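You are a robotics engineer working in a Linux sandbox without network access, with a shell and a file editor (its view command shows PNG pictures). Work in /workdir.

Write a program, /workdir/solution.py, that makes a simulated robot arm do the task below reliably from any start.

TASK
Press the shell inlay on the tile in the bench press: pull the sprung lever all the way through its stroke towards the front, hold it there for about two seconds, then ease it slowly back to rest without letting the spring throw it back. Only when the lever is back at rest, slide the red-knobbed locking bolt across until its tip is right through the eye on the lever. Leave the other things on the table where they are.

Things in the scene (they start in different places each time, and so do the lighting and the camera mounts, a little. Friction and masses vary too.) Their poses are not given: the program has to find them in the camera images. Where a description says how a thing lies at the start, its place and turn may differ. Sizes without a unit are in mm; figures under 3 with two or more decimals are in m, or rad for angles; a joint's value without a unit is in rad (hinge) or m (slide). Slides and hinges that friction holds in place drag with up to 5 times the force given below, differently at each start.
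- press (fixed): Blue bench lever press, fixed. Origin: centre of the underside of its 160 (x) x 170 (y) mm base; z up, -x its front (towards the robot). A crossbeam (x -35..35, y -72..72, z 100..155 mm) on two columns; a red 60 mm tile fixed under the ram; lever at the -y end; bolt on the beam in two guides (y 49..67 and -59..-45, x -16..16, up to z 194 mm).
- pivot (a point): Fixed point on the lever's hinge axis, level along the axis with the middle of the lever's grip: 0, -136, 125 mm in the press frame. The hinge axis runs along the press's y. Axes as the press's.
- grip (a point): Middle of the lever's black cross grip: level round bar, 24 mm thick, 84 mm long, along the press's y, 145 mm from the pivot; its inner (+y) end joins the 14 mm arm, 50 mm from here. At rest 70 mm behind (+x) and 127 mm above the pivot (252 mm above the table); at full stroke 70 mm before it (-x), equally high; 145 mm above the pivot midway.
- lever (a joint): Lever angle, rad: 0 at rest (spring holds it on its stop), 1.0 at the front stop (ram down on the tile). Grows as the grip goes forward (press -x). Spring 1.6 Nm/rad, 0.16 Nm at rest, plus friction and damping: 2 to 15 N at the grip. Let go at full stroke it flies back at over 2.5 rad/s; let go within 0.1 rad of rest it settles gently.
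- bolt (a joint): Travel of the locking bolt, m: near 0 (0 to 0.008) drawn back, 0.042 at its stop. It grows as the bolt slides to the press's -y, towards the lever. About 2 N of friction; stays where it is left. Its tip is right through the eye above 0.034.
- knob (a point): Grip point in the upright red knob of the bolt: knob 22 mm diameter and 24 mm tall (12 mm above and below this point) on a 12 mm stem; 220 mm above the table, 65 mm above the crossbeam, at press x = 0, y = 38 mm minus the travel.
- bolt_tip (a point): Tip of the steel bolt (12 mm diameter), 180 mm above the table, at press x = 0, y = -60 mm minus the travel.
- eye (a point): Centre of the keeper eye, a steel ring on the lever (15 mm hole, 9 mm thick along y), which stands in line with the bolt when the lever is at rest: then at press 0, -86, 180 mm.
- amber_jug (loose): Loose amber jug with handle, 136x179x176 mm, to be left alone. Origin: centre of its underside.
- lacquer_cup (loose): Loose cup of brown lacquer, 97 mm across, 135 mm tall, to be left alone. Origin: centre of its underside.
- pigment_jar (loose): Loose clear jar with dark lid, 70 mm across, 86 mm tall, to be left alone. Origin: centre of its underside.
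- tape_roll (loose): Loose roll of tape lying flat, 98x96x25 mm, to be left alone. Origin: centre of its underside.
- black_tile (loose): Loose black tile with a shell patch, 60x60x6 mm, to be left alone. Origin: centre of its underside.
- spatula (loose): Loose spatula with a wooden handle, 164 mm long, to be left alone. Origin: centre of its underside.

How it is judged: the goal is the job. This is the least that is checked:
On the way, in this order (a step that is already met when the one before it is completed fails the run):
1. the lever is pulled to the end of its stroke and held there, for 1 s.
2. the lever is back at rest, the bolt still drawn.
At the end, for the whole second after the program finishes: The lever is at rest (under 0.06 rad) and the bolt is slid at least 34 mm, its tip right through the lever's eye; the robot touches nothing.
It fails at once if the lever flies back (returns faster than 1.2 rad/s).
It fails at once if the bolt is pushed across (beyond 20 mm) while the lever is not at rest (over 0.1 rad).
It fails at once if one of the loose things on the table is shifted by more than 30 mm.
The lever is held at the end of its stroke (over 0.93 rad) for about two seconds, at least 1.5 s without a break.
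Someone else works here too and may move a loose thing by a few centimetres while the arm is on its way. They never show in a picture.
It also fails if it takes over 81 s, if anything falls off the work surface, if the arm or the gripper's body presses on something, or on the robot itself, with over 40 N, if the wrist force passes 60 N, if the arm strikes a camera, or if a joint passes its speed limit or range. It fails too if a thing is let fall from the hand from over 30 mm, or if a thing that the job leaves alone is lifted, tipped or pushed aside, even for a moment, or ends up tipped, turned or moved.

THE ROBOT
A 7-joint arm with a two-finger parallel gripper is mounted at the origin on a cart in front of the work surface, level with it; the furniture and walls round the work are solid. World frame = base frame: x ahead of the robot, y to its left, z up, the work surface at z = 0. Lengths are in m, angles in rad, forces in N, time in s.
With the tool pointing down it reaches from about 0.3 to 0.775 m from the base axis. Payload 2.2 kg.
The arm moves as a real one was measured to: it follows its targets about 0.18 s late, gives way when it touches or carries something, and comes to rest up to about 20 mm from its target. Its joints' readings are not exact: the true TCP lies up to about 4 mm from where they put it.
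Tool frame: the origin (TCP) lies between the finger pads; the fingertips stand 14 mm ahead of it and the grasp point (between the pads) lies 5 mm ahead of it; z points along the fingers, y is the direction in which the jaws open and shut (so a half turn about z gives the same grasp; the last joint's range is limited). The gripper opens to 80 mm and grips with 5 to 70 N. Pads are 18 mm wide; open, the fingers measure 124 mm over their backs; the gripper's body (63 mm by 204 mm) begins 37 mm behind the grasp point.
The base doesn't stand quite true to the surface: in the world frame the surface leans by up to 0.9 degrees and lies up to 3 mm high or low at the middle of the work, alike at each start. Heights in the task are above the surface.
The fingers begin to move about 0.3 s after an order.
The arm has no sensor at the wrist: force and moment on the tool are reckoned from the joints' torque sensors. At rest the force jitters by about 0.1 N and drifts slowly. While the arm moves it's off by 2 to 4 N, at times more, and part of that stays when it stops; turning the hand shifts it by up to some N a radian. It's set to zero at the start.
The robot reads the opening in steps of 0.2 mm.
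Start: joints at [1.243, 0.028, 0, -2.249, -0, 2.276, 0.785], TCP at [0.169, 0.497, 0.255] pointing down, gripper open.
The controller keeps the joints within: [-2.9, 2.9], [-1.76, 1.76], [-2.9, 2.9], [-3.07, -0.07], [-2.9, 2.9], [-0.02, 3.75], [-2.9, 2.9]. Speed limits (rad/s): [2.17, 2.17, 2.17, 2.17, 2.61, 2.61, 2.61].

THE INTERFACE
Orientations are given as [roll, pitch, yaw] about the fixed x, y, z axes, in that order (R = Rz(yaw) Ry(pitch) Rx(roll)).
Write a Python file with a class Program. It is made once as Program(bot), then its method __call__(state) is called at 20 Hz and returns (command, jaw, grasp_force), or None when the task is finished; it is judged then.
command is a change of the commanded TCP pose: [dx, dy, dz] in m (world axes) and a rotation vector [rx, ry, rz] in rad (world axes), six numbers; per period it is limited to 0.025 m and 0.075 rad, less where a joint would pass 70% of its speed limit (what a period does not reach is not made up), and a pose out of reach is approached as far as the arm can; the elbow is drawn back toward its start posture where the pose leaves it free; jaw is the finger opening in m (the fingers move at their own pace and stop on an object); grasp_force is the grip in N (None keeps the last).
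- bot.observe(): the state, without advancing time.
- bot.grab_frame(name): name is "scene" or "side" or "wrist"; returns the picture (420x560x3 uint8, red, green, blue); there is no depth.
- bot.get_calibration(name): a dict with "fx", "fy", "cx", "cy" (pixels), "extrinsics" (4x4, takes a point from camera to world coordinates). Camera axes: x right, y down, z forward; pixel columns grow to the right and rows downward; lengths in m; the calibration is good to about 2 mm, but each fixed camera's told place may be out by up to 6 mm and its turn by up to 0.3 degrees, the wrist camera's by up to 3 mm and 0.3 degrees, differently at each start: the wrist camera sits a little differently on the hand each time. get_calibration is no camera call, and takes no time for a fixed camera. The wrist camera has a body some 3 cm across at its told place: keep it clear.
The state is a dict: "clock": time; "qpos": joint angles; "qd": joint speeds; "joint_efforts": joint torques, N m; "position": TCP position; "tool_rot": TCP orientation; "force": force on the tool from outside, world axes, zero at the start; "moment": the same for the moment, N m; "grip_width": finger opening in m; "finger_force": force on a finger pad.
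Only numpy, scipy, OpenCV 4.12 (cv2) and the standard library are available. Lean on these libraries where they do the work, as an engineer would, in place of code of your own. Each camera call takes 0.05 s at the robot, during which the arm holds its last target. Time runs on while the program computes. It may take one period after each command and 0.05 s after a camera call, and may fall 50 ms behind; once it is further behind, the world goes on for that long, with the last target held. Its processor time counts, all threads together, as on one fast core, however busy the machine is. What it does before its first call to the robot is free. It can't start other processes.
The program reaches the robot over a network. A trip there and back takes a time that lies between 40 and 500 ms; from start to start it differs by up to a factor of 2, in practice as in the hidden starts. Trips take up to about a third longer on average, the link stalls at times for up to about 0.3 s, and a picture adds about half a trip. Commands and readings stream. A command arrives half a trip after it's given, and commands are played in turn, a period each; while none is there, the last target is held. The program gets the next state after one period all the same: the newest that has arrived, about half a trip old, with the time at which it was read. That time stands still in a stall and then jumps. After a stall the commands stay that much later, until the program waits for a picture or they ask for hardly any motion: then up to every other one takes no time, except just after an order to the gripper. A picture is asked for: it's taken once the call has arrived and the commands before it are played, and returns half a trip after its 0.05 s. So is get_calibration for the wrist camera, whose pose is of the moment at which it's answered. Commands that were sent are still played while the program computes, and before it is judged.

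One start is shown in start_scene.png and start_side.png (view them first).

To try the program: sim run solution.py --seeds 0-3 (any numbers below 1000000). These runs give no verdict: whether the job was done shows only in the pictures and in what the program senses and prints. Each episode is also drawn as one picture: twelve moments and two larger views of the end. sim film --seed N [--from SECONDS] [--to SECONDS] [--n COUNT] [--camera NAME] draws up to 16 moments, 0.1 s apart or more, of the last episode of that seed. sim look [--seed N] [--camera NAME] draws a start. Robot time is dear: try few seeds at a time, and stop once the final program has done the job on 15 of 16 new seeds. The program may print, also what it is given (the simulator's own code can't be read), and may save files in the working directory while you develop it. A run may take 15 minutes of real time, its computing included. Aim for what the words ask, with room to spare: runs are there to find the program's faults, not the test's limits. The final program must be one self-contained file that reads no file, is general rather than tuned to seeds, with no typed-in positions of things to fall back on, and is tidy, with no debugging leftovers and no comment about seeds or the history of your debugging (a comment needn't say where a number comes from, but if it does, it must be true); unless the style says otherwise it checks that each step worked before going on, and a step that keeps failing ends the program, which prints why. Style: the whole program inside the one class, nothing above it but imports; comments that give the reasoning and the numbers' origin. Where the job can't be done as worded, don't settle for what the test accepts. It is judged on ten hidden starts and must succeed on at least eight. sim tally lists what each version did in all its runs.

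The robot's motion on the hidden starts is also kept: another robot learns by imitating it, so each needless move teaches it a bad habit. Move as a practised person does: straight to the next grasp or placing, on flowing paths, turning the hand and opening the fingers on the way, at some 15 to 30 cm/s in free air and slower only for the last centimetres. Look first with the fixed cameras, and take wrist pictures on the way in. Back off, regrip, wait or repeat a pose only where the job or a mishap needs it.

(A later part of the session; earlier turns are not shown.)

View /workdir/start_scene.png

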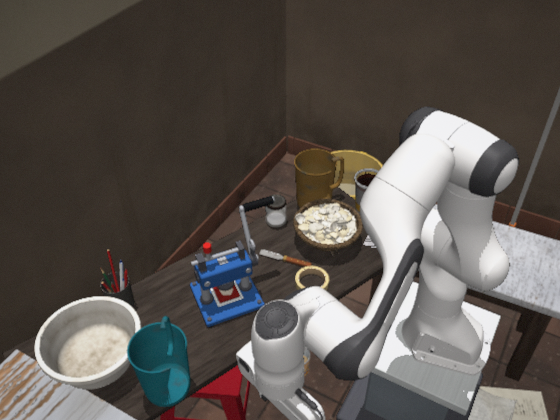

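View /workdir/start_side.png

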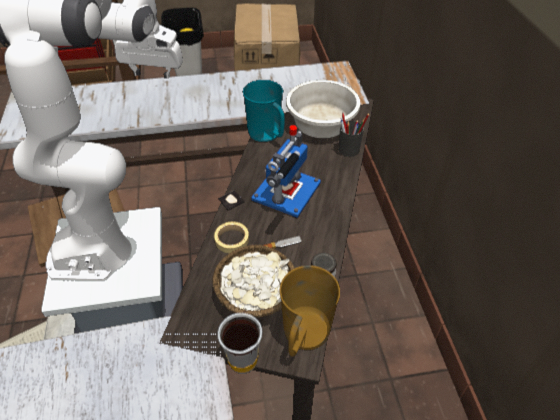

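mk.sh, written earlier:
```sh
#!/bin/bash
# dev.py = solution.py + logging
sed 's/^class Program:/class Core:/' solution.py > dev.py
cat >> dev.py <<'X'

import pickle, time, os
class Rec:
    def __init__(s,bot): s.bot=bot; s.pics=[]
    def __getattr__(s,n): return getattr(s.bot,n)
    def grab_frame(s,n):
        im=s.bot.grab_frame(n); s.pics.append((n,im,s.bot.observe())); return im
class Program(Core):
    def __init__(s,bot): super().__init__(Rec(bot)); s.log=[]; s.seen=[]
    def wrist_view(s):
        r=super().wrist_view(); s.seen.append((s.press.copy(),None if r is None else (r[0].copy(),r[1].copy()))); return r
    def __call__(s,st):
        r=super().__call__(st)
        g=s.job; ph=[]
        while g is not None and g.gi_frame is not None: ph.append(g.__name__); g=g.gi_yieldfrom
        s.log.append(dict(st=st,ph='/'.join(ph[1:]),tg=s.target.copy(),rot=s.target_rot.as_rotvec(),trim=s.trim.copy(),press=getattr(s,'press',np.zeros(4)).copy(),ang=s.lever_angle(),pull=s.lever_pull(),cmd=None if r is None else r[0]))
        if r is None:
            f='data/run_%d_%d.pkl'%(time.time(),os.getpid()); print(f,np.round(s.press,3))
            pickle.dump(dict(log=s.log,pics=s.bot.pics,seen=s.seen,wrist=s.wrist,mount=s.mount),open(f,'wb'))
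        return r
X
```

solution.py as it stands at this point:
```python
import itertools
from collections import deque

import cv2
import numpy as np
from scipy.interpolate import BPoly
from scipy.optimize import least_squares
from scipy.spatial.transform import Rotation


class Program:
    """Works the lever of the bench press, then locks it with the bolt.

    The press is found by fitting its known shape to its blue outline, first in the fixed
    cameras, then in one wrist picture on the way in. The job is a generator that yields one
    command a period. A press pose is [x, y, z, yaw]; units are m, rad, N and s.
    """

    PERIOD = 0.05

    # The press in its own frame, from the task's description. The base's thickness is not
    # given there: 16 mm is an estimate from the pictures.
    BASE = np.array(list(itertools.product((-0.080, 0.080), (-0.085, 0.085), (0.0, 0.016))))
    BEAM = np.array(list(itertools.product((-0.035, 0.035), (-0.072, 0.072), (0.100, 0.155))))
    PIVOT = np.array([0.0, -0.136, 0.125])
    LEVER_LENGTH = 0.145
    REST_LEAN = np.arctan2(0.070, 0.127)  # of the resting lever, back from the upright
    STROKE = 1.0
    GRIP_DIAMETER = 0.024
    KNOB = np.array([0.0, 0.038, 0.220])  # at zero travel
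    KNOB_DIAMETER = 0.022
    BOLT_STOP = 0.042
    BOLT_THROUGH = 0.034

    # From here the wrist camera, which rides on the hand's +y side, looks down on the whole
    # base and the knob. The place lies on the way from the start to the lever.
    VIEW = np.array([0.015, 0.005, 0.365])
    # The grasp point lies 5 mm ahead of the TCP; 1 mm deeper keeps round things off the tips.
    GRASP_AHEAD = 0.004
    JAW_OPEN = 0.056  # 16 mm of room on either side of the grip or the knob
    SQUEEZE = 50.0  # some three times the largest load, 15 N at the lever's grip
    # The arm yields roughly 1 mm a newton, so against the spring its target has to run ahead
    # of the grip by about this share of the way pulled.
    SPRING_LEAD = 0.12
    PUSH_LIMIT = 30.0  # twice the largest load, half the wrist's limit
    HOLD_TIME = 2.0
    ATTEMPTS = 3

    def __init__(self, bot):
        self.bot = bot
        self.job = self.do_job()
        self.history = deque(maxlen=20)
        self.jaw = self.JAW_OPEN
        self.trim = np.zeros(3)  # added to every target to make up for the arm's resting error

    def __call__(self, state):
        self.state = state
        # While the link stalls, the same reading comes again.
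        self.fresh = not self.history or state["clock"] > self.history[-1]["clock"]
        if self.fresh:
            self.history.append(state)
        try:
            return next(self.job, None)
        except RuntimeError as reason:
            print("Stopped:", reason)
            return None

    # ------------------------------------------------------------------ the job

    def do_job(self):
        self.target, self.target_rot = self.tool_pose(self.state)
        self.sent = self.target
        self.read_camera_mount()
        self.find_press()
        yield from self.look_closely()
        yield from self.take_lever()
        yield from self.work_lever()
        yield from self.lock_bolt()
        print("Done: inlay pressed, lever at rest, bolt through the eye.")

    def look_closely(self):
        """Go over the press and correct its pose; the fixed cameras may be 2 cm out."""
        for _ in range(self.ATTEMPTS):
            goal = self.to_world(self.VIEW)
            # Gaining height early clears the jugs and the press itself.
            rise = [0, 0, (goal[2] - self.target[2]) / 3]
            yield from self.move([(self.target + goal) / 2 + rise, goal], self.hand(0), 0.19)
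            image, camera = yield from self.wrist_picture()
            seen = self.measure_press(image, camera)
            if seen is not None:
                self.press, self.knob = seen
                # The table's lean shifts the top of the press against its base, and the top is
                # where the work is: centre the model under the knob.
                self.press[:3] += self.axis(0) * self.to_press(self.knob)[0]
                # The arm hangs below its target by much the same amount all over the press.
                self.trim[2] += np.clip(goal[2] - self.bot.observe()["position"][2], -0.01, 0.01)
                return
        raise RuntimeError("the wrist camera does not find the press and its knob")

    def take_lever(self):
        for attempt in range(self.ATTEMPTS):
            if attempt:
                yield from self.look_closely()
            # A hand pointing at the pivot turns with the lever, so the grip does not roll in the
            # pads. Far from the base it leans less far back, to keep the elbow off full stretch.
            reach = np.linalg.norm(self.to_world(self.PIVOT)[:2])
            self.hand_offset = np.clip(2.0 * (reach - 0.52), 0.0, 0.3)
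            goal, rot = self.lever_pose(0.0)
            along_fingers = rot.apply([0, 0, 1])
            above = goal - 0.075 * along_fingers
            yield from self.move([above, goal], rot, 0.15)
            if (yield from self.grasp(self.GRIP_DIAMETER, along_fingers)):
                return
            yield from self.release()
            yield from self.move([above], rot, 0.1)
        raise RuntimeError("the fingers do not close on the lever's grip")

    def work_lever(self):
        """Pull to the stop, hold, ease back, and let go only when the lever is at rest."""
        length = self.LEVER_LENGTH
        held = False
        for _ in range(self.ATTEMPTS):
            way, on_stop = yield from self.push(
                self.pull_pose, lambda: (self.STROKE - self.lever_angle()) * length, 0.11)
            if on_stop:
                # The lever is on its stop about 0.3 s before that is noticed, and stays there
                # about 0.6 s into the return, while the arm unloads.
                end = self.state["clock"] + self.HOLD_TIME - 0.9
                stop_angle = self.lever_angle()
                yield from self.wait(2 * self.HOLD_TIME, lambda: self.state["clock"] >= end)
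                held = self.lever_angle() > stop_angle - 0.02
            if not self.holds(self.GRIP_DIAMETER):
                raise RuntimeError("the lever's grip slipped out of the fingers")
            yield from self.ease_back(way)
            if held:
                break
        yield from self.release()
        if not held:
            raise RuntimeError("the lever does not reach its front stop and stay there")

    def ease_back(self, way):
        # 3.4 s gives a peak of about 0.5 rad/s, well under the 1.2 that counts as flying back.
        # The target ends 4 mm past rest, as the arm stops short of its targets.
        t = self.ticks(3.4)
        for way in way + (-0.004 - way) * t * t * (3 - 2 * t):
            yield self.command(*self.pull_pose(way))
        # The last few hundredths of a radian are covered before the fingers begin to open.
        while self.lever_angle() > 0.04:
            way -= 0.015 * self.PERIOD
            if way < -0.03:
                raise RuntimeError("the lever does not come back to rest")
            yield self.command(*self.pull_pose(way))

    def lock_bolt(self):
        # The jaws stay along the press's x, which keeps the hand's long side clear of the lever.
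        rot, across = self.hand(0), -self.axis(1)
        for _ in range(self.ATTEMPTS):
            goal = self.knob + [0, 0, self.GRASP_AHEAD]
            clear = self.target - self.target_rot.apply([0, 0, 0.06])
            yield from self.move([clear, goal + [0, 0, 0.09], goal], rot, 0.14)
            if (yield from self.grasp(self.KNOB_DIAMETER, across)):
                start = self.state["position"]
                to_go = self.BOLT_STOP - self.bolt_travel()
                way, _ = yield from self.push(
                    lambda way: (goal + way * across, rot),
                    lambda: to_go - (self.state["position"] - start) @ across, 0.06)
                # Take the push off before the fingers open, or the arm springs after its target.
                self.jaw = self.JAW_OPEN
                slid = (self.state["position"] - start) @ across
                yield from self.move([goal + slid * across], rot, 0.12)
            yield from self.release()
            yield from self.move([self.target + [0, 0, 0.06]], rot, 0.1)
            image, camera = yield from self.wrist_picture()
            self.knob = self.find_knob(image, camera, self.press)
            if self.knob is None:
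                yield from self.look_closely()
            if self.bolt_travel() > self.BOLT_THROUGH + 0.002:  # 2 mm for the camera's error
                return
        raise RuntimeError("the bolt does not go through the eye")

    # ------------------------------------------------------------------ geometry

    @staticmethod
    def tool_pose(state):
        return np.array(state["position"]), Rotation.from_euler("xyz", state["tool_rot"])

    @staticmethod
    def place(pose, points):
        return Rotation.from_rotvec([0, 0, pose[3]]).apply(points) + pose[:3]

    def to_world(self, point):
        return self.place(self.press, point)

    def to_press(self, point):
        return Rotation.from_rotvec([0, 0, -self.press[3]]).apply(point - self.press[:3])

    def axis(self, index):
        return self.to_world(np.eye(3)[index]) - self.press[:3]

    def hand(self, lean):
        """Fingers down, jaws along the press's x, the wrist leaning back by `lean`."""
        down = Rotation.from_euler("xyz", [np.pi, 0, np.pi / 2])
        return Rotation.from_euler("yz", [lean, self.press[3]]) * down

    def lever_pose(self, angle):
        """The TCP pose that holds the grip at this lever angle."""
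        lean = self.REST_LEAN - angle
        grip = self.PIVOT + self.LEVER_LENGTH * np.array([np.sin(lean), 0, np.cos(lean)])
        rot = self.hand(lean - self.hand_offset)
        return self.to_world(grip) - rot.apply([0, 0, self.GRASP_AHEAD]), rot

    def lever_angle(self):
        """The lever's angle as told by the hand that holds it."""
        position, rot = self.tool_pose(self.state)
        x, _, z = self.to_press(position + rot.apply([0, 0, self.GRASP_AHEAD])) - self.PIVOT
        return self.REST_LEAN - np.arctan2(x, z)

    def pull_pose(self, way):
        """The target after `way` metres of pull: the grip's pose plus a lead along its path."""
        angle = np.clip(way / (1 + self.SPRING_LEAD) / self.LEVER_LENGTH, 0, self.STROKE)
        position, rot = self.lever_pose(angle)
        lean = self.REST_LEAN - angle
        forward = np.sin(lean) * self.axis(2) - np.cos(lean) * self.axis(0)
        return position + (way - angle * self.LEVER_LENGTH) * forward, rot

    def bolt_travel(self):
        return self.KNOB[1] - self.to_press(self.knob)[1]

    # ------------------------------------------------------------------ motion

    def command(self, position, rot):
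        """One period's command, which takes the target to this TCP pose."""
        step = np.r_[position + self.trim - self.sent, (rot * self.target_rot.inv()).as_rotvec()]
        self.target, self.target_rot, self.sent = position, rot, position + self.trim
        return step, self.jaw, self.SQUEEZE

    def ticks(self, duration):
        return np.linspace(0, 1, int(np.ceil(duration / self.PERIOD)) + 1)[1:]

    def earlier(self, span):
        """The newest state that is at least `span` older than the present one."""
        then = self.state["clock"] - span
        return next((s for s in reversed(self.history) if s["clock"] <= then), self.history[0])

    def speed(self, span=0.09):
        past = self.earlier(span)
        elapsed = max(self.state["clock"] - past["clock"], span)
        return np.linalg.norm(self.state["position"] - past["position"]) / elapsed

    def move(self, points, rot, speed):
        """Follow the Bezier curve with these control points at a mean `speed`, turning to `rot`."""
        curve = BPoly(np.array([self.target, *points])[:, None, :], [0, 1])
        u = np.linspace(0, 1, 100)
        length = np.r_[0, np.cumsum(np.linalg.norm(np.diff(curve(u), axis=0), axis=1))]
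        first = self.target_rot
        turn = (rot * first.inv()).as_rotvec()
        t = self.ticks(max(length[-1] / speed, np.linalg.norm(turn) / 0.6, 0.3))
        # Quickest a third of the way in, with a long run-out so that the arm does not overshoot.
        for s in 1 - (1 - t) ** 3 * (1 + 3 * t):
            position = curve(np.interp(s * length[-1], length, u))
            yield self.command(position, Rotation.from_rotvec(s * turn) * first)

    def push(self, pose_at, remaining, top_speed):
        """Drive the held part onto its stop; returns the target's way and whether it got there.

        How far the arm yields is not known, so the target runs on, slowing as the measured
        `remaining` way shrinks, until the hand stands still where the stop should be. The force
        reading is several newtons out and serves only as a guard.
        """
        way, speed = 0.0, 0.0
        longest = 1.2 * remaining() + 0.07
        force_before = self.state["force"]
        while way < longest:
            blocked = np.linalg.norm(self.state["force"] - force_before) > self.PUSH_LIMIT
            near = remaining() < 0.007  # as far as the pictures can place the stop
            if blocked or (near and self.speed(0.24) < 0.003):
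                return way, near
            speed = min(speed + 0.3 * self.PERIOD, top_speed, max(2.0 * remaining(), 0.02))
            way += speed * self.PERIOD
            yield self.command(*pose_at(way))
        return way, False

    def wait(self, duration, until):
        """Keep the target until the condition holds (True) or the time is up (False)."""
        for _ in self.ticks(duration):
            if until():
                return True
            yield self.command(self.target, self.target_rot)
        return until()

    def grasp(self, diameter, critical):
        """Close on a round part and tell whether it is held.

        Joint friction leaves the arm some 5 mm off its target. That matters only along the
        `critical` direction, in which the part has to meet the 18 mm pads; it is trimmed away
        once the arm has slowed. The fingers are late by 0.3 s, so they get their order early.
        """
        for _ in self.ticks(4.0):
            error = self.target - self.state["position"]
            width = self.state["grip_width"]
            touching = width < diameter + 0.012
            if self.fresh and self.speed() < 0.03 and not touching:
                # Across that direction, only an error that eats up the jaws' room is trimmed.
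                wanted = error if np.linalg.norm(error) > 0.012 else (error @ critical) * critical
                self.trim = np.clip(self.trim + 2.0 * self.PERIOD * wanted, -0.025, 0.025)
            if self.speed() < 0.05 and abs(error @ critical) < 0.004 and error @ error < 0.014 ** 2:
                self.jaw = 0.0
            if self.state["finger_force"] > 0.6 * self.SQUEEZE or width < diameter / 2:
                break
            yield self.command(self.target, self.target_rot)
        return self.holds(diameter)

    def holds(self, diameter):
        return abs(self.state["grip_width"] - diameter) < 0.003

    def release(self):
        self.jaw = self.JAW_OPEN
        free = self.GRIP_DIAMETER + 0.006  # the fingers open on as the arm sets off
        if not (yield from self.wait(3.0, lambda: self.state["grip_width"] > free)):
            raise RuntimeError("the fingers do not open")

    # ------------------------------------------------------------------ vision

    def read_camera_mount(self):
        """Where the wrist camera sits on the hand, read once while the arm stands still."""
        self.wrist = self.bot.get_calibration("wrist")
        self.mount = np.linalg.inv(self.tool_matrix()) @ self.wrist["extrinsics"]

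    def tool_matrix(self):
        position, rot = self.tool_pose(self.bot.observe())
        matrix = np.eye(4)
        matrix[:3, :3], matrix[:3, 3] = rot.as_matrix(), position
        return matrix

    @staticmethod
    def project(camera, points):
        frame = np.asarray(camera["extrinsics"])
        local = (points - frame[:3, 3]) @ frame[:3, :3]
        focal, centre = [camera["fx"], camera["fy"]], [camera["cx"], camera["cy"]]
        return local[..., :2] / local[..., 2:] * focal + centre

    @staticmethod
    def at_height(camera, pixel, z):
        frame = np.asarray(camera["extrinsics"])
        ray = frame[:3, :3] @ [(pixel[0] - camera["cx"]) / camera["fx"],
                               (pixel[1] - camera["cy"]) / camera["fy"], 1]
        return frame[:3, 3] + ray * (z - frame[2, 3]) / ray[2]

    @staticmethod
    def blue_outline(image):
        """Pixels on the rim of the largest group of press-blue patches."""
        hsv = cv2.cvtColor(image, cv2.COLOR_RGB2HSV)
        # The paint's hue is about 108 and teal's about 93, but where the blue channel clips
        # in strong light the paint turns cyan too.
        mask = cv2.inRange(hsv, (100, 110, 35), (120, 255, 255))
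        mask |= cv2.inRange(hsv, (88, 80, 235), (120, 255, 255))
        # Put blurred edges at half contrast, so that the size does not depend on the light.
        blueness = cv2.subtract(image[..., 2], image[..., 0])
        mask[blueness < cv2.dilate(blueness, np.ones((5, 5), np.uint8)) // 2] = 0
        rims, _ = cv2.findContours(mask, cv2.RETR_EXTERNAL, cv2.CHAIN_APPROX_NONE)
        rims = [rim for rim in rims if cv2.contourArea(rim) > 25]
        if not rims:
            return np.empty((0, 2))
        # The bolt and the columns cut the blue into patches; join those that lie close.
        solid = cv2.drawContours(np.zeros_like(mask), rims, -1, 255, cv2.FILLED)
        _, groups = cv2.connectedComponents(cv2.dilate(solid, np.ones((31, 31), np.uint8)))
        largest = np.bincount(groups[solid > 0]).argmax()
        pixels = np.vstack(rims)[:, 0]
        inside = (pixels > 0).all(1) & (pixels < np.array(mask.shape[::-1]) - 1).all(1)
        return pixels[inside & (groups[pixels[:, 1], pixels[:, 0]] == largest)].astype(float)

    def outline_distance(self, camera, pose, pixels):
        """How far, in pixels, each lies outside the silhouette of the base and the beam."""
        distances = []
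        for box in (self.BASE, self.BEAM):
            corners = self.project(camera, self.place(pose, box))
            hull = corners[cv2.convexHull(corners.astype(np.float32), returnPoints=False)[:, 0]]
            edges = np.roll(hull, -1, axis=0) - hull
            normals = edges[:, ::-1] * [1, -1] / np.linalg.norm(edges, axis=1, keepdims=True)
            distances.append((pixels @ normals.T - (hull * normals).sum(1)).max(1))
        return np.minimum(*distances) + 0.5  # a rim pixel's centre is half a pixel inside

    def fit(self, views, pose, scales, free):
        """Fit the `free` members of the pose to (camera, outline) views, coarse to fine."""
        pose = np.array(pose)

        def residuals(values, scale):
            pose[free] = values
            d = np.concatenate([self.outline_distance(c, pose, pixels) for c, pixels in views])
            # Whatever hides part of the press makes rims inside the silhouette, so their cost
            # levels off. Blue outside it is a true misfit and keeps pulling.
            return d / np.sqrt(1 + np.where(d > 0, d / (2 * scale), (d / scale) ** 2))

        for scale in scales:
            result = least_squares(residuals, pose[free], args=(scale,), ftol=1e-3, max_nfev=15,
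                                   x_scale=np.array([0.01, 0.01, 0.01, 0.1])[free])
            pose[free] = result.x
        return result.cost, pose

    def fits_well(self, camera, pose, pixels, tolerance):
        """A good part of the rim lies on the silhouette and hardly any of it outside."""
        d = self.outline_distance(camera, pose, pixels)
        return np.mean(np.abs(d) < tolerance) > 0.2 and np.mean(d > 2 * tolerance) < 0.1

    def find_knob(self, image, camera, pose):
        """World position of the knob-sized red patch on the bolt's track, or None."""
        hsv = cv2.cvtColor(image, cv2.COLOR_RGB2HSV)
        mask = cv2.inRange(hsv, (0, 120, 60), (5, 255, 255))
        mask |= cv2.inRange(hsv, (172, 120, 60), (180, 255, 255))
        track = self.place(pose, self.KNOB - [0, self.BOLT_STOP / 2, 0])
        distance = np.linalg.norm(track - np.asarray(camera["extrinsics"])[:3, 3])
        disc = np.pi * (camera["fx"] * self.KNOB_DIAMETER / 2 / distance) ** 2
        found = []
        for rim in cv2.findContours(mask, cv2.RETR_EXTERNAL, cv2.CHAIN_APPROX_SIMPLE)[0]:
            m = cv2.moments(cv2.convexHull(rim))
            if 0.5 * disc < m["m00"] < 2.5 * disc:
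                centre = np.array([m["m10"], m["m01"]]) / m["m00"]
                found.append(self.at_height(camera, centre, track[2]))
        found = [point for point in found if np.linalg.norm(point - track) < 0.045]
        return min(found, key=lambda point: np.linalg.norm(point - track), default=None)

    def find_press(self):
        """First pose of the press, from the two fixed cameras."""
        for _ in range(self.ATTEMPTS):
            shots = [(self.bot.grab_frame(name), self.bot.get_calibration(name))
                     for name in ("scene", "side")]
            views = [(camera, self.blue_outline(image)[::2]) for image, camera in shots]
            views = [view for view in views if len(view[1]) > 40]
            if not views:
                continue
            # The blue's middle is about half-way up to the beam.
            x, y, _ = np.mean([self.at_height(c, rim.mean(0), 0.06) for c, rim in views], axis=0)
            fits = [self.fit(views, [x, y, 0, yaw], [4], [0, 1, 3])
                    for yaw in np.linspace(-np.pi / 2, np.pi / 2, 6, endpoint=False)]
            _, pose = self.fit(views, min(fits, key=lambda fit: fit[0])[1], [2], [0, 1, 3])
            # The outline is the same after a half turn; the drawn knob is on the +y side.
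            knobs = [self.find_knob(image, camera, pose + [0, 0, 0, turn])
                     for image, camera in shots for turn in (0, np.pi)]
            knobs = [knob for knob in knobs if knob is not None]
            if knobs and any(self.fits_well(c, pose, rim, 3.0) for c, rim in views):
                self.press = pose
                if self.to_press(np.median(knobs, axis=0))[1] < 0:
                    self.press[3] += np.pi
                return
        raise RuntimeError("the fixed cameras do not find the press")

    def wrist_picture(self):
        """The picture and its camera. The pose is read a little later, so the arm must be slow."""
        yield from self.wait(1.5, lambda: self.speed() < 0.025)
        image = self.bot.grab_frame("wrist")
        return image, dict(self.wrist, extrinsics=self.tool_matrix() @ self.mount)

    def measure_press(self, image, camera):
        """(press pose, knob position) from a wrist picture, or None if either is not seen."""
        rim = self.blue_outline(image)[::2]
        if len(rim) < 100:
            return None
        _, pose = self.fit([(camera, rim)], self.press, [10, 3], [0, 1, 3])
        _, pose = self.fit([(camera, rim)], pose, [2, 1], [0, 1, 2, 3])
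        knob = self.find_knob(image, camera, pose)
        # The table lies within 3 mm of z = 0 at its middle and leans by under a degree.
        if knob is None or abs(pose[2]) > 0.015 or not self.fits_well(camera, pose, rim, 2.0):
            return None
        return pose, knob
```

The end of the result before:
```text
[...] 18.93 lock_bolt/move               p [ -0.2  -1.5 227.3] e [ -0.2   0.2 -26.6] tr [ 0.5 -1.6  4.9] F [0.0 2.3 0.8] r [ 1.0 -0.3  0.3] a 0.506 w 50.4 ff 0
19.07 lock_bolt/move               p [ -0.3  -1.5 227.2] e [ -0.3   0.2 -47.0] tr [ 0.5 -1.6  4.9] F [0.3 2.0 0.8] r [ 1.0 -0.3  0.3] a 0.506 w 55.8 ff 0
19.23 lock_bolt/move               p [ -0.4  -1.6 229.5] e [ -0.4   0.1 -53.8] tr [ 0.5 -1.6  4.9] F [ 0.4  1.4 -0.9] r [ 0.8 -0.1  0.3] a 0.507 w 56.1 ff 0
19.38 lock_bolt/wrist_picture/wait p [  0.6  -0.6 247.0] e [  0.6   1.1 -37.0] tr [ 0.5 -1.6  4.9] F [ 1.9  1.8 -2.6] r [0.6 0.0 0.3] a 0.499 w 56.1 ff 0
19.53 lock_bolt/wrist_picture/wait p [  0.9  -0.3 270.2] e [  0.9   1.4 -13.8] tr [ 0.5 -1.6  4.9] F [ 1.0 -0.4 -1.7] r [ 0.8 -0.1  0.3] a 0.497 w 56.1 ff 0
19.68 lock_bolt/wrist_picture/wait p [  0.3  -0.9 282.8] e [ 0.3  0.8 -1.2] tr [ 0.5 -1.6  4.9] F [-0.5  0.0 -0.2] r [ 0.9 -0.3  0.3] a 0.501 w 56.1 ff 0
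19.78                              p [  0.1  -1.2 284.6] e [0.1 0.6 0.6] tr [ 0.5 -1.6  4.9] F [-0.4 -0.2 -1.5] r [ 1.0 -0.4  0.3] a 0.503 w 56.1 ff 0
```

```bash
cd /workdir; python3 - <<'E'
s=open('solution.py').read()
def rep(a,b):
    global s
    assert s.count(a)==1,a
    s=s.replace(a,b)
rep('''        # While the link stalls, the same reading comes again.
        self.fresh = not self.history or state["clock"] > self.history[-1]["clock"]
        if self.fresh:
            self.history.append(state)
''','''        # In a stall of the link the clock stands still and then jumps, and the arm halts for want
        # of commands. Until it has got going again, its standing still means nothing.
        gap = state["clock"] - self.history[-1]["clock"] if self.history else self.PERIOD
        if gap > 0:
            self.history.append(state)
        if gap > 3 * self.PERIOD:
            self.last_stall = state["clock"]
        self.link_steady = gap > 0 and state["clock"] > self.last_stall + 0.5
''')
rep('''        self.jaw = self.JAW_OPEN
        self.trim =''','''        self.last_stall = -np.inf
        self.jaw = self.JAW_OPEN
        self.trim =''')
rep('self.hand(0), 0.19)','self.hand(0), 0.175)')
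rep('''        held = False
''','''        rest_angle = self.lever_angle()
        held = False
''')
rep('self.ease_back(way)','self.ease_back(way, rest_angle)')
rep('def ease_back(self, way):','def ease_back(self, way, rest_angle):')
rep('while self.lever_angle() > 0.04:','while self.lever_angle() > rest_angle + 0.05:')
i=s.index('        for _ in range(self.ATTEMPTS):\n            goal = self.knob'); j=s.index('    # ------------------------------------------------------------------ geometry')
s=s[:i]+'''        # One arc: off the grip along the fingers, over the lever's arm, down onto the knob.
        via = [self.target - self.target_rot.apply([0, 0, 0.06]), self.knob + [0, 0, 0.095]]
        for _ in range(self.ATTEMPTS):
            goal = self.knob + [0, 0, self.GRASP_AHEAD]
            yield from self.move([*via, goal], rot, 0.14)
            via, on_stop = [], False
            if (yield from self.grasp(self.KNOB_DIAMETER, across)):
                start = self.state["position"]
                to_go = self.BOLT_STOP - max(self.bolt_travel(), 0.0)
                _, on_stop = yield from self.push(
                    lambda way: (goal + way * across, rot),
                    lambda: to_go - (self.state["position"] - start) @ across, 0.06)
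                # Take the push off before the fingers open, or the arm springs after its target.
                self.jaw = self.JAW_OPEN
                slid = (self.state["position"] - start) @ across
                yield from self.move([goal + slid * across], rot, 0.12)
            yield from self.release()
            yield from self.move([self.target + [0, 0, 0.06]], rot, 0.1)
            image, camera = yield from self.wrist_picture()
            self.knob = self.find_knob(image, camera, self.press)
            if self.knob is None:
                yield from self.look_closely()
            # The picture gives the travel to about 4 mm; it needs that margin if no stop was felt.
            if self.bolt_travel() > self.BOLT_THROUGH + (0.0 if on_stop else 0.004):
                return
        raise RuntimeError("the bolt does not go through the eye")

'''+s[j:]
rep('''            near = remaining() < 0.007  # as far as the pictures can place the stop
            if blocked or (near and self.speed(0.24) < 0.003):
                return way, near
            speed = min(speed + 0.3 * self.PERIOD, top_speed, max(2.0 * remaining(), 0.02))
''','''            near = remaining() < 0.009  # the pictures place the stop to within this
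            if blocked or (near and self.link_steady and self.speed(0.24) < 0.003):
                return way, near
            # The arm and the link are some 0.3 s late, so that much motion is still to come.
            ahead = remaining() - 0.3 * self.speed()
            speed = min(speed + 0.3 * self.PERIOD, top_speed, max(2.0 * ahead, 0.02))
''')
rep('if self.fresh and self.speed() < 0.03','if self.link_steady and self.speed() < 0.03')
rep('''                self.trim = np.clip(self.trim + 2.0 * self.PERIOD * wanted, -0.025, 0.025)
''','''                step = 2.0 * self.PERIOD * np.clip(wanted, -0.008, 0.008)
                self.trim = np.clip(self.trim + step, -0.025, 0.025)
''')
rep('''        yield from self.wait(1.5, lambda: self.speed() < 0.025)
''','''        yield from self.wait(1.5, lambda: self.speed() < 0.025
                             and np.linalg.norm(self.state["position"] - self.target) < 0.025)
''')
open('solution.py','w').write(s)
E
cat > summ.py <<'E'
import pickle,glob,sys,numpy as np
from scipy.spatial.transform import Rotation as Rot
np.set_printoptions(precision=1,suppress=True,linewidth=190,floatmode='fixed')
for f in sorted(glob.glob('data/run*'))[-int(sys.argv[1]):]:
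    D=pickle.load(open(f,'rb'));L=D['log'];P=L[-1]['press'];R=Rot.from_euler('z',-P[3])
    t=np.array([l['st']['clock'] for l in L]);a=np.array([l['ang'] for l in L]);ph=np.array([l['ph'] for l in L])
    p=R.apply(np.array([l['st']['position'] for l in L])-P[:3])*1e3; tg=R.apply(np.array([l['tg'] for l in L])-P[:3])*1e3
    F=np.array([l['st']['force'] for l in L]);w=np.array([l['st']['grip_width'] for l in L])*1e3
    W=np.char.startswith(ph,'work'); B=ph=='lock_bolt/push'; i=np.nonzero(W)[0]; b=np.nonzero(B)[0]
    am=a[W].max(); on=t[W&(a>am-.015)]; on93=t[W&(a>am-.07)]
    tw,k=np.unique(t[W],return_index=True); v=np.diff(a[W][k])/np.diff(tw)
    s0=D['seen'][0]
    print(f[5:],'press',np.round(P[:3]*1e3),'%.2f'%P[3],'coarse err',R.apply(s0[0][:3]-P[:3])*1e3,'%.1fdeg'%np.degrees(s0[0][3]-P[3]),'pics',len(D['pics']),'maxgap %.2f'%np.diff(t)[np.array(['look' not in x and i>3 for i,x in enumerate(ph[:-1])])][2:-2].max())
    print('   lever e',p[i[0]]-[72,-136,255.5],'a0 %.3f max %.3f end %.3f stop %.2fs >.93 %.2fs back %.2f rad/s w %.1f-%.1f'%(a[i[0]],am,a[i[-3]],np.ptp(on),np.ptp(on93),-v.min(),w[i[:-6]].min(),w[i[:-6]].max()),'grasp %.2fs'%(.05*(ph=='take_lever/grasp').sum()))
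    kn=R.apply(L[b[0]]['knob']-P[:3])*1e3;ke=R.apply(L[-1]['knob']-P[:3])*1e3
    print('   knob',kn,'e',p[b[0]]-kn-[0,0,4],'slid %.1f'%(p[b[0],1]-p[b[-1],1]),'seen %.1f'%(kn[1]-ke[1]),'travel %.1f'%(38-ke[1]),'F %.0f'%np.linalg.norm(F[b[-1]]-F[b[0]]),'w %.1f'%w[b[-1]],'grasp %.2fs'%(.05*(ph=='lock_bolt/grasp').sum()),'push %.2fs'%(len(b)*.05))
E
./mk.sh; sim run dev.py --seeds 2-5 | grep -v drawn; python3 summ.py 4
```

```text
seed 2: ran (23.08 s, 0.07 s of it while the program computed)
  peaks (forces smoothed over 0.04 s; joint_speed as a share of its limit): {'wrist_N': 15.45, 'joint_speed': 0.34}
  printed:
    Done: inlay pressed, lever at rest, bolt through the eye.
    data/run_1799217842_1492.pkl [ 0.6    0.195  0.002 -0.79 ] travel 0.04143798304468176
seed 3: ran (23.96 s, 0.08 s of it while the program computed)
  peaks (forces smoothed over 0.04 s; joint_speed as a share of its limit): {'wrist_N': 25.42, 'joint_speed': 0.48}
  printed:
    Done: inlay pressed, lever at rest, bolt through the eye.
    data/run_1799217841_1493.pkl [ 0.608  0.038  0.003 -0.538] travel 0.038228892635765434
seed 4: ran (24.07 s, 0.08 s of it while the program computed)
  peaks (forces smoothed over 0.04 s; joint_speed as a share of its limit): {'wrist_N': 23.62, 'joint_speed': 0.34}
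  printed:
    Done: inlay pressed, lever at rest, bolt through the eye.
    data/run_1799217842_1494.pkl [ 0.571  0.09   0.    -0.885] travel 0.03994397283711541
seed 5: ran (23.5 s, 0.08 s of it while the program computed)
  peaks (forces smoothed over 0.04 s; joint_speed as a share of its limit): {'wrist_N': 15.76, 'joint_speed': 0.36}
  printed:
    Done: inlay pressed, lever at rest, bolt through the eye.
    data/run_1799217842_1495.pkl [ 0.614  0.268  0.002 -0.92 ] travel 0.04234682503699131
4 run
run_1799217841_1493.pkl press [608.0  38.0   3.0] -0.54 coarse err [ 2.2 12.3 -3.1] 4.9deg pics 4 maxgap 0.13
   lever e [-1.3  2.9 -1.3] a0 0.002 max 1.010 end -0.010 stop 2.61s >.93 3.44s back 0.51 rad/s w 23.4-23.4 grasp 1.05s
   knob [  0.0  40.3 220.0] e [-2.2  1.1  2.0] slid 41.6 seen 40.5 travel 38.2 F 4 w 21.3 grasp 1.25s push 1.70s
run_1799217842_1492.pkl press [600.0 195.0   2.0] -0.79 coarse err [-11.8  12.5  -2.4] 3.9deg pics 4 maxgap 0.20
   lever e [0.4 2.0 1.2] a0 0.001 max 1.004 end 0.011 stop 2.40s >.93 2.99s back 0.47 rad/s w 23.4-23.4 grasp 1.00s
   knob [ -0.0  33.6 220.0] e [-4.3  0.5  0.9] slid 38.2 seen 37.1 travel 41.4 F 15 w 21.3 grasp 0.90s push 2.10s
run_1799217842_1494.pkl press [571.0  90.0   0.0] -0.89 coarse err [-15.3   4.9  -0.3] 2.4deg pics 4 maxgap 0.07
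   lever e [ 0.2  2.3 -0.1] a0 -0.003 max 1.006 end 0.006 stop 2.65s >.93 3.42s back 0.50 rad/s w 23.4-23.4 grasp 1.15s
   knob [  0.0  33.7 220.0] e [-3.9  1.1  1.6] slid 37.7 seen 35.7 travel 39.9 F 13 w 21.3 grasp 1.00s push 1.80s
run_1799217842_1495.pkl press [614.0 268.0   2.0] -0.92 coarse err [-20.1   2.8  -1.8] 4.4deg pics 4 maxgap 0.15
   lever e [1.1 1.7 1.1] a0 -0.005 max 0.998 end 0.006 stop 2.40s >.93 3.00s back 0.49 rad/s w 23.4-23.4 grasp 1.00s
   knob [  0.0  36.8 220.0] e [-4.6  2.2 -0.3] slid 42.1 seen 41.2 travel 42.3 F 20 w 21.3 grasp 1.60s push 2.15s
```

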